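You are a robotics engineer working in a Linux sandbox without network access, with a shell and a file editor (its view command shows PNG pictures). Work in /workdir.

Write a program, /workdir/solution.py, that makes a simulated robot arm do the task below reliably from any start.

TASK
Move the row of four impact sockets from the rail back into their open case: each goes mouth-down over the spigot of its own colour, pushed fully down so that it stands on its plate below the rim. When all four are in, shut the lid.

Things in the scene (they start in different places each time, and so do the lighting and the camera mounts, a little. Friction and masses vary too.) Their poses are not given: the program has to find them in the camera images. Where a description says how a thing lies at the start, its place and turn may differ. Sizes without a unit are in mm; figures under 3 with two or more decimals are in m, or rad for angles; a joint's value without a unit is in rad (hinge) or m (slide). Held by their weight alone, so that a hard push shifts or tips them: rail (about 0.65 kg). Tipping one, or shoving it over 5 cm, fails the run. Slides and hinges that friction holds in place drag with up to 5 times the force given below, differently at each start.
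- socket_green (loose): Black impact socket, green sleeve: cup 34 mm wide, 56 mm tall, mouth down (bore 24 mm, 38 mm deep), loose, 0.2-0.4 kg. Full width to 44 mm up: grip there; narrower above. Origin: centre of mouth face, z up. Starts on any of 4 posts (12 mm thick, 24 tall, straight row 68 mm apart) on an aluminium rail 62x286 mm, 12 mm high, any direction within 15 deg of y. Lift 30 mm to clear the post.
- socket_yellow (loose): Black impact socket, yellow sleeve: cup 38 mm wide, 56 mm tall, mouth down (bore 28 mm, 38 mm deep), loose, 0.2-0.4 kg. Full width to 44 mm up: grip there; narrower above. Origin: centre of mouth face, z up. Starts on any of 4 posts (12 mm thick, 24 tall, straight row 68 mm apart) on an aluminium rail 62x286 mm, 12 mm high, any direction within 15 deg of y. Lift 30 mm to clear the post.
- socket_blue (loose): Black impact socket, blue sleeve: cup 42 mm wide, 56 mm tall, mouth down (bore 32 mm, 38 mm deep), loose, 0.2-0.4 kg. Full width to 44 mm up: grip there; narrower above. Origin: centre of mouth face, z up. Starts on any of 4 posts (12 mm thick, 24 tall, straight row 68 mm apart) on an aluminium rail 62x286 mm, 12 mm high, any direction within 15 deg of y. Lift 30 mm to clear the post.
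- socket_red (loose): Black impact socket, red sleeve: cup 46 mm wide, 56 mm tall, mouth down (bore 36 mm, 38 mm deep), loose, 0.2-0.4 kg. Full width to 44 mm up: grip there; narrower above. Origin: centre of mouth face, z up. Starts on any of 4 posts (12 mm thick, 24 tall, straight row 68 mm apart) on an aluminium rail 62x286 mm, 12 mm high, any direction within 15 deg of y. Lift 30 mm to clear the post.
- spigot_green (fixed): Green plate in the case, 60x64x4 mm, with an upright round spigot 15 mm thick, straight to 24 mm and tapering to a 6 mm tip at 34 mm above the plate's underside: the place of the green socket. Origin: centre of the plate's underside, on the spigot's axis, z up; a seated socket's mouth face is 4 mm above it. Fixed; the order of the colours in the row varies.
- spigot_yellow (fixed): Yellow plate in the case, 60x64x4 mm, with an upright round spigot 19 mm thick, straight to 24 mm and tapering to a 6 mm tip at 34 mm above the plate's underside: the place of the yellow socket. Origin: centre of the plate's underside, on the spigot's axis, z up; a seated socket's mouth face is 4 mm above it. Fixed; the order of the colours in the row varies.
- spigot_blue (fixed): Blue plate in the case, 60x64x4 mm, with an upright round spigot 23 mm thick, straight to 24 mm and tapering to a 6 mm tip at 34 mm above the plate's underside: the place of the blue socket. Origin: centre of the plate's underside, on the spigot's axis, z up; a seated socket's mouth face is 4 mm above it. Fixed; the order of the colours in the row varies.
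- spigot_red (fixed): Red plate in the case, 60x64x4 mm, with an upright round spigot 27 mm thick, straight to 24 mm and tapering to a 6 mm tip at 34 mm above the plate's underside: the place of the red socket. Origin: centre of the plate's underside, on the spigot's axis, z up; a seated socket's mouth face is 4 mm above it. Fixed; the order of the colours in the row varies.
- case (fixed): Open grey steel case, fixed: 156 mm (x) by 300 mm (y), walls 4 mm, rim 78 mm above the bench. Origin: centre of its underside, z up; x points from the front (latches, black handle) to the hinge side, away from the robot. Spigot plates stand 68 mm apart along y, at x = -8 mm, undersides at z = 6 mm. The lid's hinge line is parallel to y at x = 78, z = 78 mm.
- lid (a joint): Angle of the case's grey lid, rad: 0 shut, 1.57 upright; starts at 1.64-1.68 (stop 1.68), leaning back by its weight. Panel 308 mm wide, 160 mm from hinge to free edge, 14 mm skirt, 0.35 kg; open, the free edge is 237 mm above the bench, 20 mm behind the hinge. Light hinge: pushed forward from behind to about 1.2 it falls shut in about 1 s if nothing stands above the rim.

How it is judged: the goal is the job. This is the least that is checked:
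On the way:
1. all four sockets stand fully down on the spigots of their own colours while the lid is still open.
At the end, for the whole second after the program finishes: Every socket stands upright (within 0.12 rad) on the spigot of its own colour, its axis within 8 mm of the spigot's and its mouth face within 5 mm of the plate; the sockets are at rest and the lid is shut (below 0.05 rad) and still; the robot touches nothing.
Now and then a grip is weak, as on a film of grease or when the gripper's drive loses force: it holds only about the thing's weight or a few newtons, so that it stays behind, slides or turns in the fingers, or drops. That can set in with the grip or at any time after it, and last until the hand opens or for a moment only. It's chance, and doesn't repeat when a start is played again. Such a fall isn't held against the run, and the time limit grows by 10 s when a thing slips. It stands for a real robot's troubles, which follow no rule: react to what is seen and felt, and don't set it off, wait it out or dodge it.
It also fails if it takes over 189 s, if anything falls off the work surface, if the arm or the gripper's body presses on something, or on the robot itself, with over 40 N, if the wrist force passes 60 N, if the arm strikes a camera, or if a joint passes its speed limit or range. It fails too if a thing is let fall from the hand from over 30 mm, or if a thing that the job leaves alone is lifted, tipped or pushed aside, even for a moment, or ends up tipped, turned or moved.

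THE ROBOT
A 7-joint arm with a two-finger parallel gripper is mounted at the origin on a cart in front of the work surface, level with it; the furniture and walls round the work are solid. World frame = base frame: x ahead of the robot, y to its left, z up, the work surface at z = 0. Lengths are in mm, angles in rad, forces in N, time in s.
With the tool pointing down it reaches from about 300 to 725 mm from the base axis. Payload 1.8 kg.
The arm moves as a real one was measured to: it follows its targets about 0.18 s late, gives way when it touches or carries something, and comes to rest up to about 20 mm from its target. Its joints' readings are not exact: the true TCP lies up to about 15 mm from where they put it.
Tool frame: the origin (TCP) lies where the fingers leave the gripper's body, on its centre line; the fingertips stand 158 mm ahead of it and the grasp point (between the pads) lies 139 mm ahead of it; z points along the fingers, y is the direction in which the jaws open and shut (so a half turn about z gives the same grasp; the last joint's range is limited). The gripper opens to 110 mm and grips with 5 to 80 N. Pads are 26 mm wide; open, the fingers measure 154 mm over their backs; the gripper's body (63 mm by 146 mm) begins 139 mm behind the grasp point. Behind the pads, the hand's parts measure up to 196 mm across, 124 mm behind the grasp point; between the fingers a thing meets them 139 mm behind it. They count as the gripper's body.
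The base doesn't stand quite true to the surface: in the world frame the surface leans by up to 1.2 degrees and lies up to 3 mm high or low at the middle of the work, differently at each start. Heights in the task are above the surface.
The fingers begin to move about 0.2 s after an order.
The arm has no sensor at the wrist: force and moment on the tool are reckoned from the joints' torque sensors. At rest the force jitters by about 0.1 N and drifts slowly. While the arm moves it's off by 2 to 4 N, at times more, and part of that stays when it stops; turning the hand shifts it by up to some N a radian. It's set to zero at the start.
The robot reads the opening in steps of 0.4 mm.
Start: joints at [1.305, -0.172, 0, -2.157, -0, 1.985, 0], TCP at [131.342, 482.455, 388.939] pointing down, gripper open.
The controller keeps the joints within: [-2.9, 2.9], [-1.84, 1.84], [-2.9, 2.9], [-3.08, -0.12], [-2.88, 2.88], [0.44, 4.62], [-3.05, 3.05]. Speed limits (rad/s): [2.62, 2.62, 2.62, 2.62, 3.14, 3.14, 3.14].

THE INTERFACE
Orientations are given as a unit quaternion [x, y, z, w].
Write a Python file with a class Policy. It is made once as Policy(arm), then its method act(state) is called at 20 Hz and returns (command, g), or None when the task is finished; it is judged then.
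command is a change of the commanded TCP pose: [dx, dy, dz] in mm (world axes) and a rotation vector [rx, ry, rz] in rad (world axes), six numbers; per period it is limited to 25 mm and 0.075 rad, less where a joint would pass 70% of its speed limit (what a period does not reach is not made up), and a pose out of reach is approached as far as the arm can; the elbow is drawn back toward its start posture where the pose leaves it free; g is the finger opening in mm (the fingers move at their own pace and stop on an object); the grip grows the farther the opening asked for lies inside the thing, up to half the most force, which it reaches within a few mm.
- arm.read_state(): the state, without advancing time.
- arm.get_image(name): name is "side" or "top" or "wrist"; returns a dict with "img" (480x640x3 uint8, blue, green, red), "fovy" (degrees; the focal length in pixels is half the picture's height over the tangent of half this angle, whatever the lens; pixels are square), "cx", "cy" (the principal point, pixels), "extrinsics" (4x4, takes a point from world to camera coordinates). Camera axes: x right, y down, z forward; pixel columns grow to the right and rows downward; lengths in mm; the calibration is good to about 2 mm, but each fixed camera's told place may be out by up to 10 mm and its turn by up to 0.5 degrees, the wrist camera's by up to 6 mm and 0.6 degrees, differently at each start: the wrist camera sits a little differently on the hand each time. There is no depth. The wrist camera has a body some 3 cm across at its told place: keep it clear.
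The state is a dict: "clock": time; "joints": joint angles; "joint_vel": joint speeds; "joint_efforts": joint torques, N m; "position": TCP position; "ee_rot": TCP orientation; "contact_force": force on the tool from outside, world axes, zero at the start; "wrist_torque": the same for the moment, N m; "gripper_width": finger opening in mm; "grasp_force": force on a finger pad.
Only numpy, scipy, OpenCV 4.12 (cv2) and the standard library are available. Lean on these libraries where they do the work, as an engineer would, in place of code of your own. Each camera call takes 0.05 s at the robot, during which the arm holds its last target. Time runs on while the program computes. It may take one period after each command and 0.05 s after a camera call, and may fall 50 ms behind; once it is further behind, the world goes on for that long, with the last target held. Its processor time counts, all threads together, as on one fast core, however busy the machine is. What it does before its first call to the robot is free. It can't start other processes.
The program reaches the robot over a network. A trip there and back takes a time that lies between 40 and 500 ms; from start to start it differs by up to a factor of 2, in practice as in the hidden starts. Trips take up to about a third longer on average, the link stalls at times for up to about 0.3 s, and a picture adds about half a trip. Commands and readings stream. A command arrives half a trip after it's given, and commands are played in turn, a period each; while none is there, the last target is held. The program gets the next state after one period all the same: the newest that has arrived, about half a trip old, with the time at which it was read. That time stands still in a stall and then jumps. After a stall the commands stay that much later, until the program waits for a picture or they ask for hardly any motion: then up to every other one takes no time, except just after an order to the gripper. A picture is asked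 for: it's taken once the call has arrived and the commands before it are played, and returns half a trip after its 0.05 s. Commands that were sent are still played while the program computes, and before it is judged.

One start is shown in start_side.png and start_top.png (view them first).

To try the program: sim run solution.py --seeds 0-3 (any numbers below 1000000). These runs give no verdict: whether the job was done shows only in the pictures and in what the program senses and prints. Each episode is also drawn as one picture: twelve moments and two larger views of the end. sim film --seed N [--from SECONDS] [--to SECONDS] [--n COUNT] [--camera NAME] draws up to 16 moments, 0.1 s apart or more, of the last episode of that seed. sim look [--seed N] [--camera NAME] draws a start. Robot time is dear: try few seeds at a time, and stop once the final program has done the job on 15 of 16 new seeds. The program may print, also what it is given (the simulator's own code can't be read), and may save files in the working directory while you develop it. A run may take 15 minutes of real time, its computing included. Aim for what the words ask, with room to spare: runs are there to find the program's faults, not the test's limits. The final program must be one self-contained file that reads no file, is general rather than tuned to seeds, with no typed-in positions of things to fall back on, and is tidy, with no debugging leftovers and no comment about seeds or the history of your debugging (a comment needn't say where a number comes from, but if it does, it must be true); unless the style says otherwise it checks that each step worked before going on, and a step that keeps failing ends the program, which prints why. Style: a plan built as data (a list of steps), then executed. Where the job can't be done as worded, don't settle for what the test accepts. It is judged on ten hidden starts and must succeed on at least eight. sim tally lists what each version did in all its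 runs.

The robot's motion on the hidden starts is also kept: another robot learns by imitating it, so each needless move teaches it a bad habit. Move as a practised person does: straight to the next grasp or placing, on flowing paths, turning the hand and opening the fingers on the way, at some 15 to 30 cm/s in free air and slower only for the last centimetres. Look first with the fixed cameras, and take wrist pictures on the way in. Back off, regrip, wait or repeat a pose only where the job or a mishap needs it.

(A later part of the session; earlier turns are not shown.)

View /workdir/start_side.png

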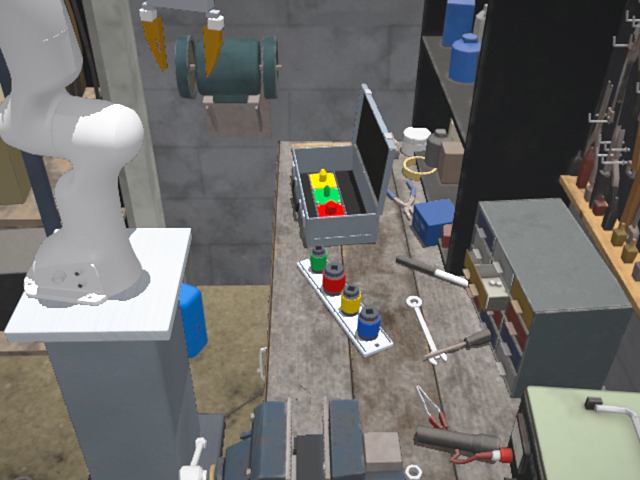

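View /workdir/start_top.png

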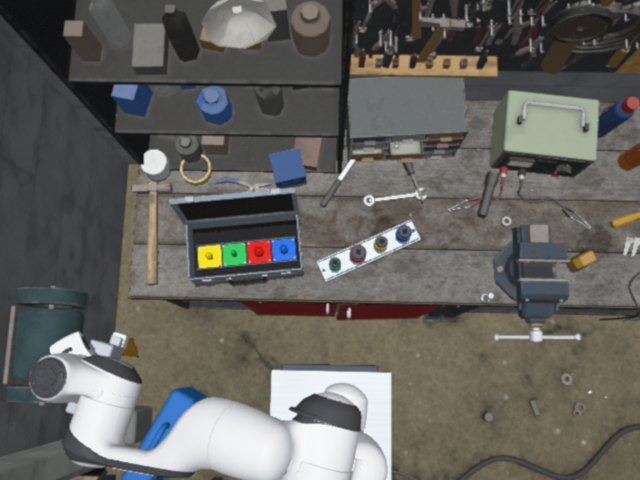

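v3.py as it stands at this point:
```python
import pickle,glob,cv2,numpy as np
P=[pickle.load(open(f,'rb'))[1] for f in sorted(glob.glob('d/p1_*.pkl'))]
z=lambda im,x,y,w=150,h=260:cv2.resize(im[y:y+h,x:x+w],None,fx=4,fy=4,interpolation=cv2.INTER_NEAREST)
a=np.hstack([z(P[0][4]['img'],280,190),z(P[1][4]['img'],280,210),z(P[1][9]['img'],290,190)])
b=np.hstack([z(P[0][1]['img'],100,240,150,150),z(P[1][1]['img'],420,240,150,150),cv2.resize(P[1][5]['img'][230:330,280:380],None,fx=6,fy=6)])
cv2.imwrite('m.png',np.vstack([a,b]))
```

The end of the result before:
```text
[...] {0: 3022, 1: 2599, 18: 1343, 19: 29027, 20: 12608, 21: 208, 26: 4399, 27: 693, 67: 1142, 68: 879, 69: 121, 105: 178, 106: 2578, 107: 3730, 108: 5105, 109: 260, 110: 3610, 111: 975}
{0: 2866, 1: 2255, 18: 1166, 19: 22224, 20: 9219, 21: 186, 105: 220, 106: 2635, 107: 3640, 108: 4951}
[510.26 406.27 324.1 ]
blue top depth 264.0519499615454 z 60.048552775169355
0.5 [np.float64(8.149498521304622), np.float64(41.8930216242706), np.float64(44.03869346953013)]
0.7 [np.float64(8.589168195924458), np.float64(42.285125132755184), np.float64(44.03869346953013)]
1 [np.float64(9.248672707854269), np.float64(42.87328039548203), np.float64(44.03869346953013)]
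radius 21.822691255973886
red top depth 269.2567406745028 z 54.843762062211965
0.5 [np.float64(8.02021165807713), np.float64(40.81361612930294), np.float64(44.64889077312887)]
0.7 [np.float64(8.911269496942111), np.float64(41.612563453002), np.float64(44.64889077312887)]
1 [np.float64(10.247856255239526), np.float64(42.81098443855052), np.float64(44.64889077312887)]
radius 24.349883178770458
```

```bash
cd /workdir; cat > solution.py <<'E'
"""Move four impact sockets from their rail onto the spigots of their case, then shut the lid.

The top camera gives the rough layout. A wrist picture above each socket and each spigot
gives the exact places, by fitting the known outlines to the colour edges. The plan is a
list of steps; a step that goes wrong names the steps that make up for it.
Lengths are in mm, angles in rad, forces in N, times in s.
"""
import itertools
from collections import Counter, deque, namedtuple

import cv2
import numpy as np
from scipy.ndimage import maximum_filter1d, uniform_filter1d
from scipy.optimize import least_squares
from scipy.spatial.transform import Rotation, Slerp

cv2.setNumThreads(1)

# Sockets, rail and case
RADIUS = {"green": 17.0, "yellow": 19.0, "blue": 21.0, "red": 23.0}
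HUE = {"green": (55, 82), "yellow": (23, 38), "blue": (98, 122), "red": (-10, 8), "finger": (12, 22)}
SOCKET_HEIGHT, SHOULDER = 56.0, 44.0
SLEEVE_SPAN, SLEEVE_THICKNESS = (9.0, 43.0), 0.9
PITCH, RAIL_TOP = 68.0, 12.0
PLATE_X, PLATE_TOP, PLATE_HALF, SPIGOT_HEIGHT = -8.0, 10.0, (30.0, 32.0), 30.0
CASE_HALF, RIM = (78.0, 150.0), 78.0
LID_EDGE_X, LID_EDGE_Z = 98.0, 237.0

# Hand
GRASP_POINT, FINGERTIP, PAD_HALF = 139.0, 158.0, 13.0
GRIP_HEIGHT = 31.0      # grasp point above the mouth of a held socket
CARRY_HEIGHT = 112.0    # mouth of a carried socket above the bench

# Motion
PERIOD = 0.05
FAST, MEDIUM, SLOW, TURN_RATE = 270.0, 160.0, 60.0, 1.2
MAX_TRIES = 4

X, Y, Z = np.eye(3)


class Pose:
    """A rigid placement: position p and rotation r."""

    def __init__(self, p, r=Rotation.identity()):
        self.p, self.r = np.array(p, float), r

    def __mul__(self, other):
        return Pose(self.apply(other.p), self.r * other.r)

    def apply(self, points):
        return self.r.apply(np.array(points, float)) + self.p

    def inv(self):
        return Pose(-self.r.inv().apply(self.p), self.r.inv())

    def shifted(self, offset):
        return Pose(self.p + offset, self.r)

    def at_height(self, z):
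        return Pose([*self.p[:2], z], self.r)

    @property
    def axis(self):
        return self.r.apply(Z)

    @property
    def yaw(self):
        x = self.r.apply(X)
        return np.arctan2(x[1], x[0])


def turn(axis, angle):
    return Rotation.from_rotvec(axis * angle)


def pointing_down(yaw):
    """Tool orientation with the fingers down and the camera's side of the hand toward yaw."""
    return turn(Z, yaw) * turn(X, np.pi)


def unit(v):
    return v / np.maximum(np.linalg.norm(v, axis=-1, keepdims=True), 1e-9)


# ---------------------------------------------------------------- vision

Outline = namedtuple("Outline", "colour points normals")  # body points, outward normals in the picture
Fit = namedtuple("Fit", "pose support")                   # support: share of the outline found


class Picture:
    """One camera image with its geometry and its colour maps."""

    def __init__(self, shot):
        self.hsv = cv2.cvtColor(shot["img"], cv2.COLOR_BGR2HSV)
        self.height, self.width = self.hsv.shape[:2]
        self.focal = self.height / 2 / np.tan(np.radians(shot["fovy"]) / 2)
        self.centre = np.array([shot["cx"], shot["cy"]])
        extrinsics = np.array(shot["extrinsics"])
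        self.camera = Pose(extrinsics[:3, 3], Rotation.from_matrix(extrinsics[:3, :3])).inv()
        self.hand = None
        self._tints = {}

    def project(self, points):
        local = self.camera.r.apply(np.asarray(points) - self.camera.p, inverse=True)
        return self.focal * local[..., :2] / np.maximum(local[..., 2:], 1.0) + self.centre

    def on_plane(self, pixels, z):
        """The world points at height z that the pixels show."""
        flat = (np.asarray(pixels) - self.centre) / self.focal
        rays = self.camera.r.apply(np.concatenate([flat, np.ones_like(flat[..., :1])], -1))
        return self.camera.p + rays * (z - self.camera.p[2]) / rays[..., 2:]

    def tint(self, colour):
        """Chroma of the pixels of this colour, zero elsewhere."""
        if colour not in self._tints:
            low, high = HUE[colour]
            hue, saturation, value = cv2.split(self.hsv)
            right_hue = cv2.LUT(hue, np.uint8((np.arange(256) - low) % 180 <= high - low))
            chroma = cv2.multiply(saturation, value, scale=1 / 255) * right_hue
            vivid = cv2.dilate(np.uint8((saturation > 75) & (chroma > 22)), np.ones((3, 3), np.uint8))
            self._tints[colour] = np.float32(chroma * vivid)
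        return self._tints[colour]

    def hidden(self, bodies=()):
        """Mask of the fingers and of the given convex bodies (clouds of world points)."""
        mask = cv2.morphologyEx(np.uint8(self.tint("finger") > 30), cv2.MORPH_OPEN, np.ones((5, 5), np.uint8))
        for points in bodies:
            cv2.fillConvexPoly(mask, cv2.convexHull(np.int32(self.project(points))), 1)
        return np.float32(cv2.dilate(mask, np.ones((5, 5), np.uint8)))


def sample(image, pixels, outside=0.0):
    grid = np.float32(pixels).reshape(len(pixels), -1, 2)
    values = cv2.remap(image, grid, None, cv2.INTER_LINEAR, borderValue=outside)
    return values.reshape(pixels.shape[:-1])


def ring(radius, z, count=40):
    angles = np.linspace(0, 2 * np.pi, count, endpoint=False)
    return np.c_[radius * np.cos(angles), radius * np.sin(angles), np.full(count, z)]


def socket_body(colour, pose):
    return pose.apply(np.vstack([ring(RADIUS[colour] + 1, z, 16) for z in (0, SOCKET_HEIGHT)]))


def along_edges(picture, pose, colour, starts, ends, inside, spacing):
    """Points spread along straight edges of a body, their normals facing away from `inside`."""
    counts = np.maximum(1, np.linalg.norm(ends - starts, axis=1) // spacing).astype(int)
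    edge = np.repeat(np.arange(len(counts)), counts)
    share = np.concatenate([(np.arange(n) + 0.5) / n for n in counts])[:, None]
    a, b = picture.project(pose.apply(starts)), picture.project(pose.apply(ends))
    normals = unit((b - a)[:, ::-1] * [1, -1])
    normals *= np.sign(np.sum(normals * (a - picture.project(pose.apply(inside))), 1))[:, None]
    return Outline(colour, starts[edge] + share * (ends - starts)[edge], normals[edge])


def sleeve_outline(colour):
    """Model of a socket's sleeve: its silhouette, and its border with the black end facing the camera."""
    radius = RADIUS[colour]
    rims = np.vstack([ring(radius + SLEEVE_THICKNESS, z) for z in SLEEVE_SPAN])

    def outlines(picture, pose):
        hull = rims[cv2.convexHull(np.float32(picture.project(pose.apply(rims))), returnPoints=False)[:, 0]]
        found = [along_edges(picture, pose, colour, hull, np.roll(hull, 1, 0), rims.mean(0), 3.0)]
        eye = pose.inv().apply(picture.camera.p)
        z = SHOULDER if eye[2] > SHOULDER else SLEEVE_SPAN[0]
        border = ring(radius, z)
        border = border[unit(border[:, :2]) @ unit(eye[:2]) > 0.2]
        inward = picture.project(pose.apply([0, 0, z])) - picture.project(pose.apply(border))
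        return found + [Outline(colour, border, unit(inward))]
    return outlines


def plate_outline(slots):
    """Model of the case: the edges of the plates, given the y of each colour's plate."""
    square = np.array([[1, 1, 0], [1, -1, 0], [-1, -1, 0], [-1, 1, 0]]) * [*PLATE_HALF, 0]

    def outlines(picture, pose):
        found = []
        for colour, y in slots.items():
            centre = np.array([PLATE_X, y, PLATE_TOP])
            corners = square + centre
            found.append(along_edges(picture, pose, colour, corners, np.roll(corners, 1, 0), centre, 4.0))
        return found
    return outlines


def finger_outline(opening):
    """Model of the fingers, about the grasp point: the tip edge and the far edge of each pad."""
    tip = FINGERTIP - GRASP_POINT

    def outlines(picture, pose):
        found = []
        for y in (-opening / 2, opening / 2):
            corners = np.array([[PAD_HALF, y, tip], [-PAD_HALF, y, tip], [-PAD_HALF, y, tip - 50]])
            found.append(along_edges(picture, pose, "finger", corners[:2], corners[1:], [0, y, tip - 25], 1.5))
        return found
    return outlines


def align(picture, model, pose, reach):
    """Slide a body level, by up to reach (mm), to where its outline best matches the colours."""
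    margin = int(reach * picture.focal / np.linalg.norm(pose.p - picture.camera.p)) + 1
    score = np.zeros((2 * margin + 1,) * 2, np.float32)
    for colour, points, normals in model(picture, pose):
        pixels = picture.project(pose.apply(points))
        low = np.floor(pixels.min(0)) - 5
        size = np.int32(np.ceil(pixels.max(0)) + 6 - low)
        template = np.zeros(size[::-1], np.float32)
        for offset, sign in ((-1, 1), (4, -1)):
            u, v = np.int32(np.round(pixels + offset * normals - low)).T
            np.add.at(template, (v, u), sign)
        crop = np.float32([[1, 0, margin - low[0]], [0, 1, margin - low[1]]])
        window = cv2.warpAffine(picture.tint(colour), crop, tuple(int(n) + 2 * margin for n in size))
        score += cv2.matchTemplate(cv2.blur(np.float32(window > 22), (3, 3)), template, cv2.TM_CCORR)
    shift = np.array(cv2.minMaxLoc(score)[3]) - margin
    return Pose(picture.on_plane(picture.project(pose.p) + shift, pose.p[2]), pose.r)


def find_edges(picture, outline, pose, reach, hidden):
    """For each outline point, the distance along its normal (px) to the nearest colour edge, or NaN."""
    steps = np.arange(-reach - 2, reach + 4, 0.5)
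    pixels = picture.project(pose.apply(outline.points))
    rays = pixels[:, None] + steps[:, None] * outline.normals[:, None]
    profile = sample(picture.tint(outline.colour), rays)
    peak = maximum_filter1d(profile, 5, axis=1)
    inner, outer = peak[:, 2:-7], peak[:, 9:]
    here, after = profile[:, 4:-5] - inner / 2, profile[:, 5:-4] - inner / 2
    is_edge = (here >= 0) & (after < 0) & (inner > 22) & (outer < 0.3 * inner)
    is_edge &= sample(hidden, rays[:, 6:-3], outside=1.0) == 0
    distance = np.where(is_edge, steps[4:-5] + 0.5 * here / np.maximum(here - after, 1e-6), np.inf)
    nearest = distance[np.arange(len(distance)), np.abs(distance).argmin(1)]
    return np.where(np.isfinite(nearest), nearest, np.nan)


def fit(picture, model, guess, doubt, hidden, reaches=(8, 4, 2)):
    """Fit a body's outline to the colour edges. doubt: how far the guess may be out, as
    shifts along and turns about the body's own axes."""
    doubt, state, pose, support = np.maximum(doubt, 1e-6), np.zeros(6), guess, 0.0
    for reach in reaches:
        outlines = model(picture, pose)
        gaps = np.concatenate([find_edges(picture, o, pose, reach, hidden) for o in outlines])
        seen = np.isfinite(gaps)
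        if seen.sum() < 8:
            return Fit(guess, 0.0)
        points = np.vstack([o.points for o in outlines])[seen]
        normals = np.vstack([o.normals for o in outlines])[seen]
        start = picture.project(pose.apply(points))
        nudged = [points + 1e-3 * d * e for d, e in zip(doubt[:3], np.eye(3))]
        nudged += [points + 1e-3 * d * np.cross(e, points) for d, e in zip(doubt[3:], np.eye(3))]
        slopes = np.array([np.sum((picture.project(pose.apply(n)) - start) * normals, 1) for n in nudged]).T * 1e3
        matrix, wanted = np.vstack([slopes, np.eye(6)]), np.r_[gaps[seen], -state]
        step = least_squares(lambda s: matrix @ s - wanted, np.zeros(6), lambda s: matrix,
                             loss="cauchy", f_scale=reach / 4, max_nfev=12, ftol=1e-4).x
        state += step
        pose = pose * Pose((step * doubt)[:3], Rotation.from_rotvec((step * doubt)[3:]))
        support = np.sum(np.abs(slopes @ step - gaps[seen]) < 1.0) / len(gaps)
    return Fit(pose, support)


def colour_blobs(picture, colour, z, smallest, largest):
    """Centres, on the plane at height z, of the patches of a colour with an area (mm2) in the range."""
    _, _, stats, centres = cv2.connectedComponentsWithStats(np.uint8(picture.tint(colour) > 22))
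    points = picture.on_plane(centres, z)[1:]
    areas = stats[1:, cv2.CC_STAT_AREA] * (np.linalg.norm(points - picture.camera.p, axis=1) / picture.focal) ** 2
    return points[(areas > smallest) & (areas < largest)]


def best_row(candidates):
    """Of candidate points per colour, the four that best form a straight row along y.
    Returns the row's pose, each colour's y in it, and the misfit."""
    rows = np.array(list(itertools.product(*candidates.values())))
    if not len(rows):
        return None, None, np.inf
    slots = (rows[..., 1].argsort(1).argsort(1) - 1.5) * PITCH
    centres = rows.mean(1)
    directions = unit(np.sum(slots[..., None] * rows, 1))
    misfits = np.linalg.norm(centres[:, None] + slots[..., None] * directions[:, None] - rows, axis=2).max(1)
    misfits[directions[:, 1] < np.cos(0.6)] = np.inf
    best = misfits.argmin()
    pose = Pose(centres[best], turn(Z, -np.arcsin(directions[best, 0])))
    return pose, dict(zip(candidates, slots[best])), misfits[best]


# ---------------------------------------------------------------- motion

class Mishap(Exception):
    """A step did not work; `remedy` lists the steps to take instead (None: the same again)."""

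    def __init__(self, reason, remedy=None):
        super().__init__(reason)
        self.remedy = remedy


class Hand:
    """Moves the grasp point along smooth paths, trimming out the arm's sag and friction.
    Its motion methods are generators that yield one command per period."""

    LAGS = np.arange(5, 18, 0.25)   # periods by which a reading may trail its command
    USUAL_LAG = 9

    def __init__(self, arm):
        self.arm = arm
        self.state = arm.read_state()
        self.opening = self.state["gripper_width"]
        self.goal = self.pose
        self.command = self.tcp
        self.trim = np.zeros(6)
        self.history = deque([(self.goal, self.trim)] * 20, maxlen=20)
        self.told_mount = self.true_mount = None

    @property
    def tcp(self):
        return Pose(self.state["position"], Rotation.from_quat(self.state["ee_rot"]))

    @property
    def pose(self):
        return self.tcp * Pose(GRASP_POINT * Z)

    @property
    def width(self):
        return self.state["gripper_width"]

    @property
    def force(self):
        return np.array(self.state["contact_force"])

    def look(self, name="wrist"):
        picture = Picture(self.arm.get_image(name))
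        self.history.extend([self.history[-1]] * 3)
        if name == "wrist" and self.true_mount is not None:
            picture.hand = picture.camera * self.told_mount.inv()
            picture.camera = picture.hand * self.true_mount
        return picture

    def calibrate_camera(self):
        """Find where the wrist camera really sits, from its view of the fingers (arm at rest)."""
        picture, model = self.look(), finger_outline(self.width)
        nothing = np.zeros((picture.height, picture.width), np.float32)
        seen = fit(picture, model, self.pose, [4, 4, 4, 0, 0, 0.005], nothing, (20, 8, 3, 2))
        self.told_mount = self.pose.inv() * picture.camera
        self.true_mount = seen.pose.inv() * picture.camera
        return seen.support > 0.5

    def _update_trim(self):
        """Compare the reading with the goal it answers, and correct the trim sent with that goal."""
        now = self.pose
        goals, trims = zip(*reversed(self.history))
        turns = (Rotation.concatenate([g.r for g in goals]) * now.r.inv()).as_rotvec()
        table = np.c_[[g.p - now.p for g in goals], turns, trims]
        table = np.array([np.interp(self.LAGS, np.arange(len(table)), column) for column in table.T]).T
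        misfit = (np.linalg.norm(table[:, :6] * [1, 1, 1, 100, 100, 100], axis=1)
                  + 0.15 * np.abs(self.LAGS - self.USUAL_LAG))
        error, sent = table[misfit.argmin()].reshape(2, 6)
        limit = np.repeat([5.0, 0.02], 3)
        wanted = np.clip(sent + np.clip(error, -limit, limit), -5 * limit, 5 * limit)
        self.trim = self.trim + 0.2 * (wanted - self.trim)

    def _tick(self, goal, trimming):
        if trimming:
            self._update_trim()
        self.goal = goal
        self.history.append((goal, self.trim))
        aim = Pose(goal.p + self.trim[:3], Rotation.from_rotvec(self.trim[3:]) * goal.r) * Pose(-GRASP_POINT * Z)
        step = np.r_[aim.p - self.command.p, (aim.r * self.command.r.inv()).as_rotvec()]
        step /= max(1.0, np.linalg.norm(step[:3]) / 24, np.linalg.norm(step[3:]) / 0.072)
        self.command = Pose(self.command.p + step[:3], Rotation.from_rotvec(step[3:]) * self.command.r)
        return step, self.opening

    def move(self, legs, watch=lambda: False, free=lambda: True):
        """Flow through legs of (pose, speed), rounding the corners. Trims while free() says that
        nothing is touched. Stops early, and returns True, if watch() does."""
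        poses, times = [self.goal], [0.0]
        for pose, speed in legs:
            last = poses[-1]
            times.append(times[-1] + max(np.linalg.norm(pose.p - last.p) / speed,
                                         (pose.r * last.r.inv()).magnitude() / TURN_RATE, 1e-3))
            poses.append(pose)
        clock = np.clip(np.arange(-4, times[-1] / PERIOD + 5) * PERIOD, 0, times[-1])
        positions = np.array([np.interp(clock, times, c) for c in np.array([p.p for p in poses]).T]).T
        quats = Slerp(times, Rotation.concatenate([p.r for p in poses]))(clock).as_quat()
        quats[1:] *= np.cumprod(np.sign(np.sum(quats[1:] * quats[:-1], 1)))[:, None]
        path = np.c_[positions, quats]
        for window in (7, 3):
            path = uniform_filter1d(path, window, axis=0, mode="nearest")
        for row in path[1:]:
            yield self._tick(Pose(row[:3], Rotation.from_quat(row[3:])), free())
            if watch():
                return True
        return False

    def wait(self, seconds, until=lambda: False, trimming=False):
        """Hold the goal for so long, or until a condition is met; returns whether it was."""
        for _ in range(round(seconds / PERIOD)):
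            if until():
                return True
            yield self._tick(self.goal, trimming)
        return until()


# ---------------------------------------------------------------- the job

Step = namedtuple("Step", "action colour", defaults=[None])


class Policy:
    def __init__(self, arm):
        self.hand = Hand(arm)
        self.case = None        # pose of the case
        self.slots = None       # colour -> y of its spigot in the case
        self.sockets = {}       # colour -> pose of the socket where it was last seen or put
        self.held = None        # pose of the held socket in the hand
        self.side = 1           # +1 or -1: the end of the case (along y) at which the rail lies
        self.rail_yaw = 0.0
        self.plan = deque([Step("survey")])
        self.commands = self.execute()

    def act(self, state):
        self.hand.state = state
        return next(self.commands, None)

    def execute(self):
        failures = Counter()
        while self.plan:
            step = self.plan.popleft()
            name = " ".join(filter(None, step))
            try:
                yield from getattr(self, step.action)(*filter(None, step[1:])) or ()
            except Mishap as mishap:
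                failures[step] += 1
                print(f"{self.hand.state['clock']:.1f} s, {name}: {mishap}")
                if failures[step] >= MAX_TRIES:
                    print(f"Giving up: '{name}' failed {MAX_TRIES} times.")
                    return
                self.plan.extendleft(reversed(mishap.remedy or [step]))
        print(f"Done after {self.hand.state['clock']:.1f} s: all sockets seated, lid shut.")

    # ---- geometry

    def seat(self, colour):
        """Pose of a socket that stands fully down on its spigot."""
        return self.case * Pose([PLATE_X, self.slots[colour], PLATE_TOP])

    def across(self, yaw):
        """Hand orientation with the jaws across a row of this yaw, the camera away from the case."""
        return pointing_down(yaw + self.side * np.pi / 2)

    def in_case(self, x, y, z):
        """Hand pose at a point of the case's frame, square to the case."""
        return Pose(self.case.apply([x, y, z]), self.across(self.case.yaw))

    def gate(self, z):
        """The point off the end of the case where the hand is in line with the spigots, clear of the lid."""
        return self.in_case(PLATE_X, self.side * (CASE_HALF[1] + 25), z)

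    # ---- perception

    def see_case(self, picture, reach=0.0, bodies=()):
        bodies = [*bodies, *(socket_body(c, pose) for c, pose in self.sockets.items())]
        model = plate_outline(self.slots)
        guess = align(picture, model, self.case, reach) if reach else self.case
        seen = fit(picture, model, guess, [10, 10, 5, 0.005, 0.005, 0.01], picture.hidden(bodies), (12, 6, 3, 2))
        self.note("case", seen, self.case)
        if seen.support > 0.06:
            self.case = seen.pose
        return seen.support > 0.06

    def see_socket(self, picture, colour, guess, reach):
        model = sleeve_outline(colour)
        seen = fit(picture, model, align(picture, model, guess, reach), [10, 10, 8, 0.01, 0.01, 0], picture.hidden())
        self.note("socket " + colour, seen, guess)
        return seen

    def note(self, *a):
        pass

    # ---- steps

    def survey(self):
        """Find the case and the sockets with the top camera, and lay out the rest of the plan."""
        top = self.hand.look("top")
        row, self.slots, misfit = best_row({c: colour_blobs(top, c, PLATE_TOP, 2000, 6000) for c in RADIUS})
        if misfit > 12:
            raise Mishap("the row of plates is not in view")
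        self.case = row * Pose([-PLATE_X, 0, -PLATE_TOP])
        candidates = {}
        for colour, radius in RADIUS.items():
            # Seen from above, a sleeve is a crescent on the camera's side of the socket.
            crescents = colour_blobs(top, colour, RAIL_TOP + np.mean(SLEEVE_SPAN) + 8, 25, 1500)
            points = crescents + 0.7 * radius * unit((crescents - top.camera.p) * [1, 1, 0])
            candidates[colour] = [p for p in points if np.linalg.norm(p[:2]) < 800]
        rail, posts, misfit = best_row(candidates)
        if misfit > 20:
            raise Mishap("the row of sockets is not in view")
        self.sockets = {c: Pose(rail.apply(y * Y)).at_height(RAIL_TOP) for c, y in posts.items()}
        self.rail_yaw = rail.yaw
        self.side = np.sign(rail.p[1] - self.case.p[1])
        if not self.hand.calibrate_camera():
            raise Mishap("the wrist camera does not show the fingers")
        order = sorted(posts, key=lambda c: self.side * posts[c])
        self.plan.append(Step("fly_in", order[0]))
        self.plan.extend(Step(action, c) for c in order for action in ("pick", "place"))
        self.plan.extend([Step("inspect"), Step("shut_lid")])

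    def fly_in(self, colour):
        """Go from the start to above the first socket, keeping over the lid, and sight all sockets."""
        hand = self.hand
        hand.opening = 2 * RADIUS[colour] + 32
        end = Pose(self.sockets[colour].p + 150 * Z, self.across(self.rail_yaw))
        legs = [(end, FAST)]
        if self.side < 0:
            over = [self.in_case(-50, CASE_HALF[1], 230), self.in_case(-30, -CASE_HALF[1], 190)]
            marks = np.cumsum(np.linalg.norm(np.diff([p.p for p in (hand.goal, *over, end)], axis=0), axis=1))
            yaws = np.interp(marks, [0, marks[-1]], [hand.goal.yaw, end.yaw])
            legs = [(Pose(p.p, pointing_down(yaw)), FAST) for p, yaw in zip((*over, end), yaws)]
        yield from hand.move(legs)

    def pick(self, colour):
        hand, radius = self.hand, RADIUS[colour]
        attitude = self.across(self.rail_yaw)
        above = Pose(self.sockets[colour].p, attitude).at_height(self.case.p[2] + CARRY_HEIGHT + GRIP_HEIGHT - 15)
        if np.linalg.norm((above.p - hand.goal.p)[:2]) > 10:
            height = above.p[2] - self.case.p[2]
            legs = [(hand.goal.at_height(above.p[2]), MEDIUM * 1.3), (self.gate(height), FAST), (above, FAST)]

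            def open_up():
                if hand.pose.p[2] > self.case.p[2] + RIM + 20:
                    hand.opening = 2 * radius + 32
            yield from hand.move(legs, open_up)
        hand.opening = 2 * radius + 32
        picture = hand.look()
        seen = self.see_socket(picture, colour, self.sockets[colour], 45)
        if seen.support < 0.4:
            raise Mishap("the socket is not where it was")
        shift = seen.pose.p - self.sockets[colour].p
        if not self.held:
            self.case = self.case.shifted(shift)
            self.sockets = {c: p.shifted(shift) for c, p in self.sockets.items()}
        socket = self.sockets[colour] = seen.pose
        grip = Pose(socket.p + GRIP_HEIGHT * Z, attitude)
        rest = hand.force
        bumped = yield from hand.move([(grip.shifted(60 * Z), MEDIUM), (grip.shifted(15 * Z), 120), (grip, SLOW)],
                                      lambda: (hand.force - rest)[2] > 12)
        if bumped:
            yield from hand.move([(above, MEDIUM)])
            raise Mishap("the fingers met something on the way down")
        yield from hand.wait(0.1, trimming=True)
        hand.opening = 2 * radius - 14
        gripped = yield from hand.wait(1.5, lambda: hand.state["grasp_force"] > 15)
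        self.note("grip", hand.width, hand.state["grasp_force"], hand.pose.p - grip.p)
        if abs(hand.width - 2 * radius) > 4:
            hand.opening = 2 * radius + 32
            yield from hand.wait(0.3)
            yield from hand.move([(above, MEDIUM)])
            raise Mishap("the fingers did not close on the socket")
        self.held = hand.pose.inv() * socket
        self.held.p[1] = 0.0

    def place(self, colour):
        hand, radius = self.hand, RADIUS[colour]
        del self.sockets[colour]
        height = CARRY_HEIGHT + GRIP_HEIGHT
        start = hand.goal
        clear = start.p[2] + 35
        legs = [(start.shifted(10 * Z), 100), (start.at_height(self.case.p[2] + height), MEDIUM * 1.3),
                (self.gate(height), FAST), (self.in_case(PLATE_X, self.slots[colour], height), FAST)]
        lost = yield from hand.move(legs, lambda: hand.width < 2 * radius - 4, lambda: hand.pose.p[2] > clear)
        if lost:
            raise Mishap("the socket slipped out", [Step("halt")])
        picture = hand.look()
        seen = fit(picture, sleeve_outline(colour), picture.hand * self.held, [4, 4, 4, 0.05, 0.05, 0], picture.hidden())
        self.note("held", seen, picture.hand * self.held)
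        self.held = picture.hand.inv() * seen.pose
        if not self.see_case(picture, 30, [socket_body(colour, seen.pose)]):
            raise Mishap("the plates are not in view", [Step("halt")])
        seat = self.seat(colour)
        attitude = self.across(self.case.yaw)
        down = Pose(seat.p - attitude.apply(self.held.p), attitude)
        rest = hand.force
        legs = [(down.shifted(70 * Z), MEDIUM), (down.shifted((SPIGOT_HEIGHT + 8) * Z), 120), (down.shifted(-5 * Z), SLOW)]
        yield from hand.move(legs, lambda: (hand.force - rest)[2] > 12,
                             lambda: hand.pose.p[2] > down.p[2] + SPIGOT_HEIGHT)
        yield from hand.wait(0.6, lambda: (hand.force - rest)[2] > 5 and hand.pose.p[2] < down.p[2] + 4)
        self.note("seat", hand.pose.p - down.p, hand.force - rest)
        if hand.pose.p[2] > down.p[2] + 10:
            raise Mishap("the socket jammed", [Step("halt")])
        hand.opening = 2 * radius + 18
        yield from hand.wait(0.2)
        self.sockets[colour] = seat

    def halt(self):
        self.plan.clear()
        yield from self.hand.wait(2.0)
        self.hand.look(); self.hand.look("top"); self.hand.look("side")

    def inspect(self):
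        hand = self.hand
        view = self.in_case(PLATE_X, 0, LID_EDGE_Z + 45)
        yield from hand.move([(hand.goal.at_height(self.case.p[2] + RIM + 50), MEDIUM * 1.3), (view, FAST)])
        picture = hand.look()
        self.see_case(picture)
        for colour in RADIUS:
            self.see_socket(picture, colour, self.seat(colour), 10)

    def shut_lid(self):
        hand = self.hand
        hand.opening = 100
        behind = LID_EDGE_X + 16 - hand.opening / 2
        tips = FINGERTIP - GRASP_POINT
        over, low = LID_EDGE_Z + tips + 26, LID_EDGE_Z + tips - 28
        yield from hand.move([(self.in_case(behind, 0, over), MEDIUM), (self.in_case(behind, 0, low), MEDIUM),
                              (self.in_case(behind - 110, 0, low), MEDIUM), (self.in_case(behind - 125, 0, low + 30), MEDIUM)])
        yield from hand.wait(1.0)
        hand.look()
E
cat > t1.py <<'E'
import pickle,glob,cv2,numpy as np,time
from solution import *
np.set_printoptions(precision=2,suppress=True,linewidth=200)
class Arm:
    def __init__(s,d): s.d=d
    def read_state(s): return s.d['st']
    def get_image(s,n): return s.d[n]
for f in sorted(glob.glob('d/s_*.pkl')):
    d=pickle.load(open(f,'rb'));p=Policy(Arm(d));t=time.time();p.survey();t=time.time()-t
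    h=p.hand
    pic=h.look();r=fit(pic,finger_outline(h.width),h.pose,[4,4,4,0,0,.005],pic.tint('red')*0,(3,2))
    print('%.3f'%t,p.case.p,p.case.yaw,h.true_mount.p-h.told_mount.p,(h.true_mount.r*h.told_mount.r.inv()).as_rotvec()*57,r.support,[s.colour for s in p.plan][1:9:2],[s.p[:2] for s in p.sockets.values()])
for f in sorted(glob.glob('d/p1_*.pkl')):
    log,pics=pickle.load(open(f,'rb'));d={'st':log[0][0],'top':pics[0],'wrist':pics[1]};p=Policy(Arm(d));p.survey()
    print('top',p.case.p,{c:s.p for c,s in p.sockets.items()})
    for q in pics[2:]:
        if q['name']!='wrist':continue
        d['wrist']=q;t=time.time();pic=p.hand.look();print('hand',pic.hand.p)
        for c in RADIUS:
            r=p.see_socket(pic,c,p.sockets[c],45)
            if r.support>.15:print('   ',c,r.pose.p,'%.2f'%r.support)
        c0=p.case
        if p.see_case(pic,30): print('    case',p.case.p,p.case.r.as_rotvec()*57.3)
        p.case=c0
        print('    t %.3f'%(time.time()-t))
E
python3 t1.py
```

```text
0.066 [ 481.72 -135.58    0.  ] 0.10523074936362756 [1.43 4.85 1.59] [-0.    0.    0.27] 0.93 ['green', 'green', 'blue', 'red'] [array([482.22, 209.86]), array([525.11, 409.3 ]), array([496.52, 276.34]), array([510.81, 342.82])]
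0.043 [452.37 249.87   0.  ] -0.12575086705307909 [ 2.34 -0.13  2.39] [-0.    0.    0.56] 1.0 ['red', 'red', 'green', 'blue'] [array([454.61, -60.95]), array([ 488.37, -192.69]), array([ 471.49, -126.82]), array([437.72,   4.92])]
0.046 [485.43 258.23   0.  ] -0.10144739165948875 [ 3.08 -1.46  0.09] [ 0.   -0.   -0.44] 1.0 ['red', 'red', 'green', 'blue'] [array([ 524.75, -161.89]), array([ 541.41, -296.86]), array([ 533.08, -229.37]), array([516.42, -94.4 ])]
0.048 [ 473.23 -188.27    0.  ] 0.021728099462835496 [-1.17  0.82  3.46] [-0.    0.    0.24] 1.0 ['green', 'green', 'red', 'yellow'] [array([436.39, 180.28]), array([471.29, 311.72]), array([488.75, 377.44]), array([453.84, 246.  ])]
0.049 [460.85 202.15   0.  ] -0.10746968407324402 [-2.4   0.87 -3.68] [-0.    0.    0.42] 0.95 ['red', 'red', 'blue', 'green'] [array([ 462.12, -162.83]), array([ 447.16, -229.17]), array([477.08, -96.5 ]), array([492.04, -30.16])]
0.049 [ 483.88 -173.28    0.  ] -0.06481504466658214 [-5.59 -1.45 -1.27] [ 0.   -0.   -0.26] 0.99 ['yellow', 'yellow', 'blue', 'red'] [array([547.48, 359.47]), array([501.29, 160.77]), array([516.69, 227.  ]), array([532.09, 293.23])]
0.045 [ 482.59 -154.72   -0.  ] -0.06468978711415528 [-0.38  2.24  1.29] [-0.    0.    0.39] 0.89 ['blue', 'blue', 'green', 'yellow'] [array([443.79, 211.86]), array([452.04, 279.36]), array([435.54, 144.36]), array([460.29, 346.86])]
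0.045 [465.5  182.09   0.  ] -0.026503870439246378 [-0.41 -0.93  5.22] [-0.   0.   0.3] 0.99 ['blue', 'blue', 'green', 'yellow'] [array([ 466.1 , -157.15]), array([ 482.69, -223.09]), array([449.51, -91.2 ]), array([ 499.28, -289.04])]
top [ 481.72 -135.58    0.  ] {'green': array([482.22, 209.86,  12.  ]), 'yellow': array([525.11, 409.3 ,  12.  ]), 'blue': array([496.52, 276.34,  12.  ]), 'red': array([510.81, 342.82,  12.  ])}
hand [515.31 330.88 193.52]
    green [497.37 168.34  -8.94] 0.85
    yellow [547.06 382.11 -10.9 ] 1.00
    blue [513.86 241.19  -6.35] 0.86
    red [530.25 312.06  -6.12] 0.97
    t 0.087
hand [514.75 335.77 193.12]
    green [497.41 168.26  -8.66] 0.84
    yellow [546.87 381.96 -10.95] 1.00
    blue [513.81 240.87  -6.57] 0.85
    red [530.28 311.71  -6.55] 0.95
    t 0.076
hand [513.87 336.5  121.71]
    green [496.57 172.62   1.09] 0.30
    yellow [545.2  383.44  -5.14] 1.00
    blue [512.65 242.21  -1.91] 0.85
    red [528.98 313.41  -1.18] 0.85
    t 0.076
hand [519.15 340.61 182.96]
    green [497.   168.2   -8.36] 0.85
    yellow [546.53 382.03  -9.22] 1.00
    blue [513.5  240.87  -6.11] 0.86
    red [530.08 311.97  -5.76] 0.94
    t 0.063
hand [455.44 124.4  276.17]
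    green [502.68 180.13 -23.52] 0.91
    blue [517.58 250.33 -17.11] 1.00
    red [533.18 319.08  -8.93] 0.66
    case [ 496.98 -161.33   -5.56] [7.65 0.38 5.6 ]
    t 0.054
hand [ 444.78 -104.35  274.19]
    case [ 494.38 -165.97    2.67] [-1.19 -0.05  5.46]
    t 0.045
hand [ 441.87 -104.21  174.49]
    case [ 494.46 -162.88    2.82] [-1.26 -0.02  5.69]
    t 0.066
hand [ 441.62 -103.68  171.15]
    case [ 494.48 -162.69    1.46] [-0.05 -0.    5.8 ]
    t 0.071
top [452.37 249.87   0.  ] {'green': array([454.61, -60.95,  12.  ]), 'yellow': array([ 488.37, -192.69,   12.  ]), 'blue': array([ 471.49, -126.82,   12.  ]), 'red': array([437.72,   4.92,  12.  ])}
hand [429.92   4.6  194.34]
    green [453.94 -76.35  -8.13] 0.89
    yellow [ 487.9  -214.52   -2.72] 0.60
    blue [ 470.83 -144.96   -3.92] 0.85
    red [436.44  -4.89  -5.8 ] 1.00
    case [455.3  240.21   1.06] [ 0.01  0.01 -7.41]
    t 0.077
hand [431.14   4.54 195.14]
    green [453.73 -76.8   -7.87] 0.89
    yellow [ 487.76 -215.05   -2.38] 0.61
    blue [ 470.61 -145.36   -3.76] 0.86
    red [436.18  -5.18  -5.39] 1.00
    case [455.05 239.86   1.33] [ 0.01  0.   -7.37]
    t 0.095
hand [435.01   3.97 125.38]
    green [453.26 -74.45  -1.33] 0.85
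    blue [ 470.48 -143.11    1.41] 0.78
    red [435.57  -3.25   0.17] 0.94
    case [454.3  241.57   1.76] [-0.01  0.   -7.3 ]
    t 0.088
hand [442.57   4.81 182.73]
    green [452.97 -76.27  -5.77] 0.89
    yellow [ 487.38 -215.67   -1.4 ] 0.41
    blue [ 469.96 -144.57   -1.23] 0.85
    red [435.54  -5.01  -3.4 ] 1.00
    case [454.66 240.08   1.71] [-0.   -0.01 -7.34]
    t 0.108
hand [433.63 173.31 272.65]
    green [454.71 -90.83 -12.85] 0.85
    red [436.66 -13.79  -2.16] 0.86
    case [456.36 239.26   5.79] [-0.09  0.02 -7.64]
    t 0.076
hand [432.08 355.29 272.17]
    case [456.56 241.34   7.18] [-0.13 -0.18 -7.73]
    t 0.030
hand [429.69 352.84 173.11]
    case [455.7  243.49   7.43] [ 0.04 -0.05 -7.49]
    t 0.037
hand [432.54 354.07 172.95]
    case [455.78 243.55   7.78] [ 0.   -0.   -7.42]
    t 0.036
```

```bash
cd /workdir; python3 - <<'E'
s=open('solution.py').read()
old=s[s.index("        step = least_squares("):s.index("        state += step")]
s=s.replace(old,"""        step = np.zeros(6)
        for _ in range(6):  # least squares, reweighted so that stray edges lose their pull
            misfit = (slopes @ step - gaps[seen]) * 4 / reach
            weights = np.r_[EDGE_WEIGHT / np.sqrt(1 + misfit ** 2), np.ones(6)]
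            step = np.linalg.lstsq(matrix * weights[:, None], wanted * weights)[0]
""").replace("from scipy.optimize import least_squares\n","").replace("MAX_TRIES = 4\n","MAX_TRIES = 4\nEDGE_WEIGHT = 0.6       # 1/px: trust in one edge point, against the doubt in a guess\n")
open('solution.py','w').write(s)
E
cat > t2.py <<'E'
import pickle,glob,cv2,numpy as np,time
import solution as S
from solution import *
from scipy.optimize import least_squares
np.set_printoptions(precision=2,suppress=True,linewidth=200)
class Arm:
    def __init__(s,d): s.d=d
    def read_state(s): return s.d['st']
    def get_image(s,n): return s.d[n]
R0=dict(S.RADIUS)
data=[]
for f in sorted(glob.glob('d/p1_*.pkl')):
    log,pics=pickle.load(open(f,'rb'));d={'st':log[0][0],'top':pics[0],'wrist':pics[1]};p=Policy(Arm(d));p.survey()
    L=[]
    for i in (3,4,6): d['wrist']=pics[i];L.append(p.hand.look())
    data.append((p,L))
for dr,th in((0,.9),(-.9,.9),(-.6,.6),(-.6,.9),(-1,1.2)):
 for span in ((9,43),(7,41),(8,42),(6,40)):
  for c in R0:S.RADIUS[c]=R0[c]+dr
  S.SLEEVE_THICKNESS=th;S.SLEEVE_SPAN=span;S.SHOULDER=span[1]+1
  out=[];sup=[]
  for p,L in data:
    for pic in L:
        r=[p.see_socket(pic,c,p.sockets[c],45) for c in RADIUS]
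        q=np.array(sorted([a.pose.p for a in r if a.support>.7],key=lambda a:a[1]))
        sup+=[a.support for a in r]
        out.append(np.r_[np.linalg.norm(np.diff(q[:,:2],axis=0),axis=1).mean(),q[:,2].mean(),q[:,2].std()])
  print(dr,th,span,'%.3f'%np.mean(sup),np.array(out).T.ravel().round(1))
E
python3 t2.py
```

```text
0 0.9 (9, 43) 0.764 [71.4 72.1 71.5 70.8 71.1 70.9 -1.5 -1.  -1.6  0.3  3.   1.3  1.9  1.5  1.5  2.1  1.2  1.7]
0 0.9 (7, 41) 0.781 [71.7 72.2 71.8 71.1 71.3 71.1 -0.6  0.8 -0.6  1.4  4.6  2.7  1.7  1.5  1.2  1.7  1.1  1.5]
0 0.9 (8, 42) 0.773 [71.5 72.2 71.7 71.  71.2 71.  -1.1 -0.1 -1.2  0.8  3.8  2.   1.8  1.5  1.3  1.8  1.1  1.6]
0 0.9 (6, 40) 0.787 [71.8 72.2 71.9 71.2 71.4 71.2 -0.   1.7 -0.1  2.   5.3  3.3  1.6  1.5  1.1  1.5  1.   1.3]
-0.9 0.9 (9, 43) 0.804 [69.8 69.9 69.9 69.4 69.8 69.4  7.9  9.   7.9  9.7 11.4 10.9  0.5  0.6  0.2  0.8  0.3  0.7]
-0.9 0.9 (7, 41) 0.805 [70.  69.9 70.  69.5 69.9 69.5  9.4 10.7  9.5 11.4 13.  12.4  0.3  0.6  0.1  0.4  0.3  0.5]
-0.9 0.9 (8, 42) 0.805 [69.9 69.9 70.  69.5 69.9 69.4  8.7  9.8  8.7 10.5 12.2 11.7  0.4  0.6  0.1  0.7  0.3  0.6]
-0.9 0.9 (6, 40) 0.805 [70.1 69.9 70.1 69.6 70.  69.5 10.2 11.7 10.3 12.1 13.8 13.3  0.3  0.6  0.2  0.4  0.3  0.5]
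-0.6 0.6 (9, 43) 0.790 [69.9 69.9 69.9 69.4 69.6 69.3  7.8  8.8  7.8  9.9 11.6 11.   0.6  0.5  0.3  0.8  0.6  1. ]
-0.6 0.6 (7, 41) 0.794 [70.1 70.  70.1 69.6 69.8 69.4  9.2 10.6  9.3 11.3 13.1 12.4  0.5  0.5  0.2  0.7  0.4  0.8]
-0.6 0.6 (8, 42) 0.791 [70.  69.9 70.  69.5 69.7 69.3  8.5  9.7  8.5 10.6 12.4 11.7  0.6  0.5  0.3  0.7  0.5  0.9]
-0.6 0.6 (6, 40) 0.793 [70.1 70.  70.2 69.6 69.9 69.5 10.  11.6 10.1 12.  13.8 13.1  0.5  0.5  0.2  0.5  0.3  0.7]
-0.6 0.9 (9, 43) 0.797 [70.5 70.6 70.6 69.9 70.1 69.9  4.4  5.6  4.3  6.3  8.6  7.6  0.9  1.   0.5  1.1  0.6  1. ]
-0.6 0.9 (7, 41) 0.802 [70.6 70.7 70.7 70.1 70.4 70.1  5.8  7.4  5.8  7.7 10.1  9.1  0.7  0.9  0.4  0.8  0.3  0.8]
-0.6 0.9 (8, 42) 0.800 [70.5 70.7 70.7 70.  70.3 70.   5.1  6.5  5.   7.   9.3  8.4  0.8  0.9  0.4  1.   0.4  0.9]
-0.6 0.9 (6, 40) 0.802 [70.7 70.7 70.8 70.2 70.5 70.1  6.5  8.3  6.6  8.5 10.8  9.8  0.6  0.9  0.4  0.8  0.1  0.7]
-1 1.2 (9, 43) 0.803 [70.2 70.3 70.3 69.8 70.2 69.8  5.8  7.   5.7  7.6  9.5  8.8  0.5  0.8  0.5  0.6  0.1  0.5]
-1 1.2 (7, 41) 0.803 [70.3 70.4 70.5 69.9 70.4 69.9  7.3  8.8  7.3  9.1 11.1 10.3  0.3  0.8  0.4  0.5  0.2  0.4]
-1 1.2 (8, 42) 0.803 [70.3 70.3 70.4 69.9 70.3 69.8  6.5  7.9  6.5  8.4 10.3  9.6  0.4  0.8  0.5  0.5  0.1  0.5]
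-1 1.2 (6, 40) 0.804 [70.4 70.4 70.5 70.  70.4 69.9  8.1  9.7  8.1  9.9 12.  11.2  0.2  0.8  0.4  0.4  0.3  0.4]
```

```bash
cd /workdir; sed -i 's/^for dr,th in.*/for dr,th in((-1.2,.9),(-1.4,.9),(-1.6,1.),(-1.2,.7),(-1.6,1.2)):/; s/ for span in .*/ for span in ((8,42),(6,40),(7,42),(6,42)):/' t2.py; python3 t2.py
```

```text
-1.2 0.9 (8, 42) 0.805 [69.2 69.1 69.3 68.9 69.3 68.8 12.4 13.2 12.5 14.3 15.2 15.3  0.3  0.3  0.2  0.4  0.7  0.5]
-1.2 0.9 (6, 40) 0.807 [69.4 69.2 69.4 69.  69.4 68.9 13.9 15.  14.  15.8 16.8 16.8  0.3  0.3  0.3  0.3  0.8  0.4]
-1.2 0.9 (7, 42) 0.798 [69.4 69.3 69.5 69.  68.8 69.  12.1 13.  12.1 13.8 15.3 14.8  0.3  0.2  0.4  0.5  0.2  0.4]
-1.2 0.9 (6, 42) 0.766 [69.4 69.2 69.5 69.  68.7 69.  11.9 13.  12.  13.6 15.2 14.6  0.5  0.1  0.5  0.5  0.3  0.3]
-1.4 0.9 (8, 42) 0.806 [68.8 68.6 68.8 68.5 68.9 68.4 14.9 15.5 15.  16.7 17.2 17.6  0.4  0.1  0.4  0.5  1.   0.5]
-1.4 0.9 (6, 40) 0.809 [69.  68.7 69.  68.6 69.  68.5 16.4 17.3 16.5 18.2 18.8 19.   0.6  0.2  0.5  0.3  1.   0.4]
-1.4 0.9 (7, 42) 0.793 [68.9 68.7 69.  68.6 68.1 68.6 14.6 15.3 14.7 16.3 17.6 17.1  0.5  0.2  0.6  0.4  0.3  0.4]
-1.4 0.9 (6, 42) 0.756 [69.  68.6 69.  68.6  nan 68.5 14.5 15.3 14.6 16.  17.1 17.   0.7  0.1  0.6  0.4  0.   0.3]
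-1.6 1.0 (8, 42) 0.805 [68.6 68.3 68.6 68.2 68.6 68.2 16.3 16.8 16.4 18.  18.4 18.8  0.7  0.2  0.6  0.5  1.1  0.5]
-1.6 1.0 (6, 40) 0.803 [68.8 68.4 68.8 68.4 67.9 68.4 17.7 18.6 17.9 19.4 20.8 20.2  0.9  0.2  0.8  0.4  0.1  0.5]
-1.6 1.0 (7, 42) 0.782 [68.7 68.4 68.8 68.3 67.7 68.4 16.1 16.6 16.1 17.6 18.9 18.4  0.8  0.2  0.8  0.4  0.3  0.5]
-1.6 1.0 (6, 42) 0.747 [68.7 68.4 68.7 68.2  nan 68.2 16.  16.7 16.1 17.6 18.5 18.4  0.9  0.2  0.8  0.5  0.   0.3]
-1.2 0.7 (8, 42) 0.806 [68.8 68.7 68.9 68.5 68.9 68.4 14.7 15.3 14.7 16.5 17.1 17.3  0.4  0.   0.4  0.5  0.7  0.6]
-1.2 0.7 (6, 40) 0.806 [69.  68.7 69.  68.6 69.1 68.5 16.1 17.  16.2 18.  18.6 18.8  0.4  0.   0.5  0.3  0.9  0.4]
-1.2 0.7 (7, 42) 0.800 [69.1 68.9 69.1 68.8 68.4 68.7 14.2 15.  14.3 15.9 17.1 16.7  0.6  0.2  0.5  0.4  0.3  0.4]
-1.2 0.7 (6, 42) 0.773 [69.1 68.8 69.2 68.8 68.3 68.7 14.  14.9 14.  15.7 17.  16.4  0.7  0.1  0.7  0.3  0.4  0.3]
-1.6 1.2 (8, 42) 0.801 [68.9 68.7 69.  68.5 68.8 68.5 14.3 14.8 14.2 15.9 16.7 16.8  0.5  0.1  0.4  0.4  0.8  0.4]
-1.6 1.2 (6, 40) 0.801 [69.1 68.8 69.1 68.7 69.  68.7 15.7 16.6 15.9 17.4 18.3 18.3  0.7  0.2  0.7  0.3  0.9  0.3]
-1.6 1.2 (7, 42) 0.770 [68.9 68.8 69.1 68.5 68.  68.6 14.1 14.7 14.1 15.7 17.1 16.5  0.6  0.2  0.7  0.4  0.3  0.3]
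-1.6 1.2 (6, 42) 0.743 [68.8 68.7 69.  68.4 67.7 68.4 14.  14.7 14.  15.7 17.2 16.6  0.4  0.   0.4  0.4  0.5  0.4]
/workdir/t2.py:27: RuntimeWarning: Mean of empty slice.
  out.append(np.r_[np.linalg.norm(np.diff(q[:,:2],axis=0),axis=1).mean(),q[:,2].mean(),q[:,2].std()])
numpy/_core/_methods.py:144: RuntimeWarning: invalid value encountered in scalar divide
  ret = ret.dtype.type(ret / rcount)
```

```bash
cd /workdir; python3 - <<'E'
s=open('solution.py').read()
s=s.replace("SOCKET_HEIGHT, SHOULDER = 56.0, 44.0\nSLEEVE_SPAN, SLEEVE_THICKNESS = (9.0, 43.0), 0.9","SOCKET_HEIGHT = 56.0\nSLEEVE_SPAN = (7.0, 41.0)     # heights above the mouth between which the sleeve shows\nSLEEVE_INSET = (0.5, 1.3)     # how far its outer and inner edges appear inside the socket's full radius")
s=s.replace("ring(radius + SLEEVE_THICKNESS, z)","ring(radius - SLEEVE_INSET[0], z)")
s=s.replace("z = SHOULDER if eye[2] > SHOULDER else SLEEVE_SPAN[0]\n        border = ring(radius, z)","z = SLEEVE_SPAN[1] + 1 if eye[2] > SLEEVE_SPAN[1] else SLEEVE_SPAN[0] - 1\n        border = ring(radius - SLEEVE_INSET[1], z)")
open('solution.py','w').write(s)
E
cat > dev_tail.py <<'E'

import pickle, time
np.set_printoptions(precision=1,suppress=True,linewidth=200)
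class Spy:
    def __init__(s,arm): s.arm=arm; s.pics=[]; s.i=0
    def read_state(s): return s.arm.read_state()
    def get_image(s,n):
        p=s.arm.get_image(n); s.pics.append(dict(p,name=n,i=s.i)); return p
Base=Policy
class Policy(Base):
    def __init__(s,arm):
        s.spy=Spy(arm); s.log=[]; super().__init__(s.spy)
    def note(s,tag,*a):
        t='%5.1f #%d'%(s.hand.state['clock'],len(s.spy.pics)-1)
        if a and isinstance(a[0],Fit):
            print(t,tag,a[0].pose.p,'d',a[0].pose.p-a[1].p,'tilt',np.degrees(a[0].pose.axis[:2]),'sup %.2f'%a[0].support)
        else: print(t,tag,*[np.round(x,1) if not isinstance(x,str) else x for x in a])
    def act(s,st):
        s.spy.i=len(s.log)
        try: o=super().act(st)
        except Exception:
            import traceback; traceback.print_exc(); o=None
        h=s.hand
        s.log.append((st,h.goal.p,h.goal.r.as_quat(),h.opening,h.trim))
        if o is None:
            f='/workdir/d/r_%d.pkl'%(time.time_ns()//1000%10**10); print(f)
            pickle.dump((s.log,s.spy.pics),open(f,'wb'))
        return o
E
cat > dev.sh <<'E'
cat solution.py dev_tail.py $2 > dev.py; sim run dev.py --seeds $1
E
sh dev.sh 0-1
```

```text
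seed 0: ran (29.53 s)
  peaks (forces smoothed over 0.04 s; joint_speed as a share of its limit): {'wrist_N': 10.39, 'joint_speed': 0.41}
  printed:
      3.6 #2 socket red [436.7   1.5  18.3] d [-1.3 -3.3  6.3] tilt [-0.2  0.1] sup 1.00
      6.0 #2 grip 43.1 41.0 [-0.2  0.   3.3]
      8.3 #3 held [449.9 342.3 113.2] d [0.2 2.1 0.1] tilt [ 0.1 -1. ] sup 0.39
      8.3 #3 case [457.8 244.3   7.1] d [ 6.7 -2.3  0.9] tilt [-0. -0.] sup 0.63
     10.6 #3 seat [0.2 0.3 3.8] [-0.9 -0.6  6.5]
     13.2 #4 socket green [452.3 -64.6  16.6] d [-1.3 -0.2 -1.6] tilt [-0.2  0.1] sup 0.96
     15.5 #4 grip 31.0 40.0 [-0.8 -0.2  3.2]
     17.2 #5 held [429.4 134.8 114.1] d [0.  1.5 0.3] tilt [-1.1  0.7] sup 0.25
     17.2 #5 case [456.3 242.5   6.4] d [-1.5 -1.8 -0.7] tilt [-0.  -0.1] sup 0.38
     19.6 #5 seat [-0.4  1.1  1. ] [0.3 1.2 5.2]
     21.7 #6 socket blue [ 468.1 -131.7   17.2] d [-2.4 -1.4 -1.1] tilt [-0.1  0.2] sup 0.94
     24.0 #6 grip 38.9 39.9 [ 0.5 -0.4  2.1]
    25.1 s, place blue: the socket slipped out
    Done after 26.9 s: all sockets seated, lid shut.
    /workdir/d/r_5224491113.pkl
seed 1: ran (38.21 s)
  peaks (forces smoothed over 0.04 s; joint_speed as a share of its limit): {'wrist_N': 8.35, 'joint_speed': 0.29}
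  printed:
      2.6 #2 socket green [497.2 185.   15.5] d [ 14.7 -25.1   3.5] tilt [ 0. -0.] sup 0.84
      4.9 #2 grip 31.0 40.0 [1.1 1.1 0.7]
      7.3 #3 held [ 481.1 -188.7  117.6] d [-0.1  1.1 -1.1] tilt [-0.9  1.3] sup 0.28
      7.3 #3 case [ 493.4 -162.6    0.5] d [-3.  -1.9 -3. ] tilt [-0.   0.2] sup 0.65
      9.4 #3 seat [-0.8  1.   2.2] [-1.8  2.6 14. ]
     12.1 #4 socket blue [512.3 251.8  15.8] d [0.7 0.3 0.3] tilt [ 0.1 -0.1] sup 1.00
     14.2 #4 grip 39.3 40.0 [ 2.3 -0.1  2.3]
     16.3 #5 held [464.9 -50.8 110.8] d [-0.4  0.7 -0.8] tilt [ 1.  -1.1] sup 0.30
     16.3 #5 case [ 495.3 -160.8    3.9] d [1.9 1.8 3.3] tilt [-0.   0.2] sup 0.39
     18.4 #5 seat [-3.7 -0.2  0.1] [-2.  -1.   6.7]
     20.9 #6 socket red [528.1 318.1  16. ] d [2.2 0.2 0.5] tilt [-0. -0.] sup 1.00
     23.0 #6 grip 43.5 40.0 [ 1.9 -0.7  1.6]
     25.7 #7 held [ 467.  -111.4  115.8] d [-0.5  1.2 -0.7] tilt [-0.4 -1.7] sup 0.30
     25.7 #7 case [ 494.5 -161.7    1. ] d [-0.8 -0.9 -2.8] tilt [-0.   0.2] sup 0.48
     27.8 #7 seat [-0.1  0.6  2.8] [-2.6  3.  18. ]
     30.8 #8 socket yellow [543.7 384.9  16.4] d [3.6 0.5 0.9] tilt [-0.  -0.1] sup 1.00
     32.9 #8 grip 34.8 40.0 [ 3.2 -0.8  0.4]
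    34.0 s, place yellow: the socket slipped out
    Done after 36.0 s: all sockets seated, lid shut.
    /workdir/d/r_5228947986.pkl
seed 0 drawn, picture: /workdir/pics/film_12_0.png
seed 1 drawn, picture: /workdir/pics/film_12_1.png
2 run
```

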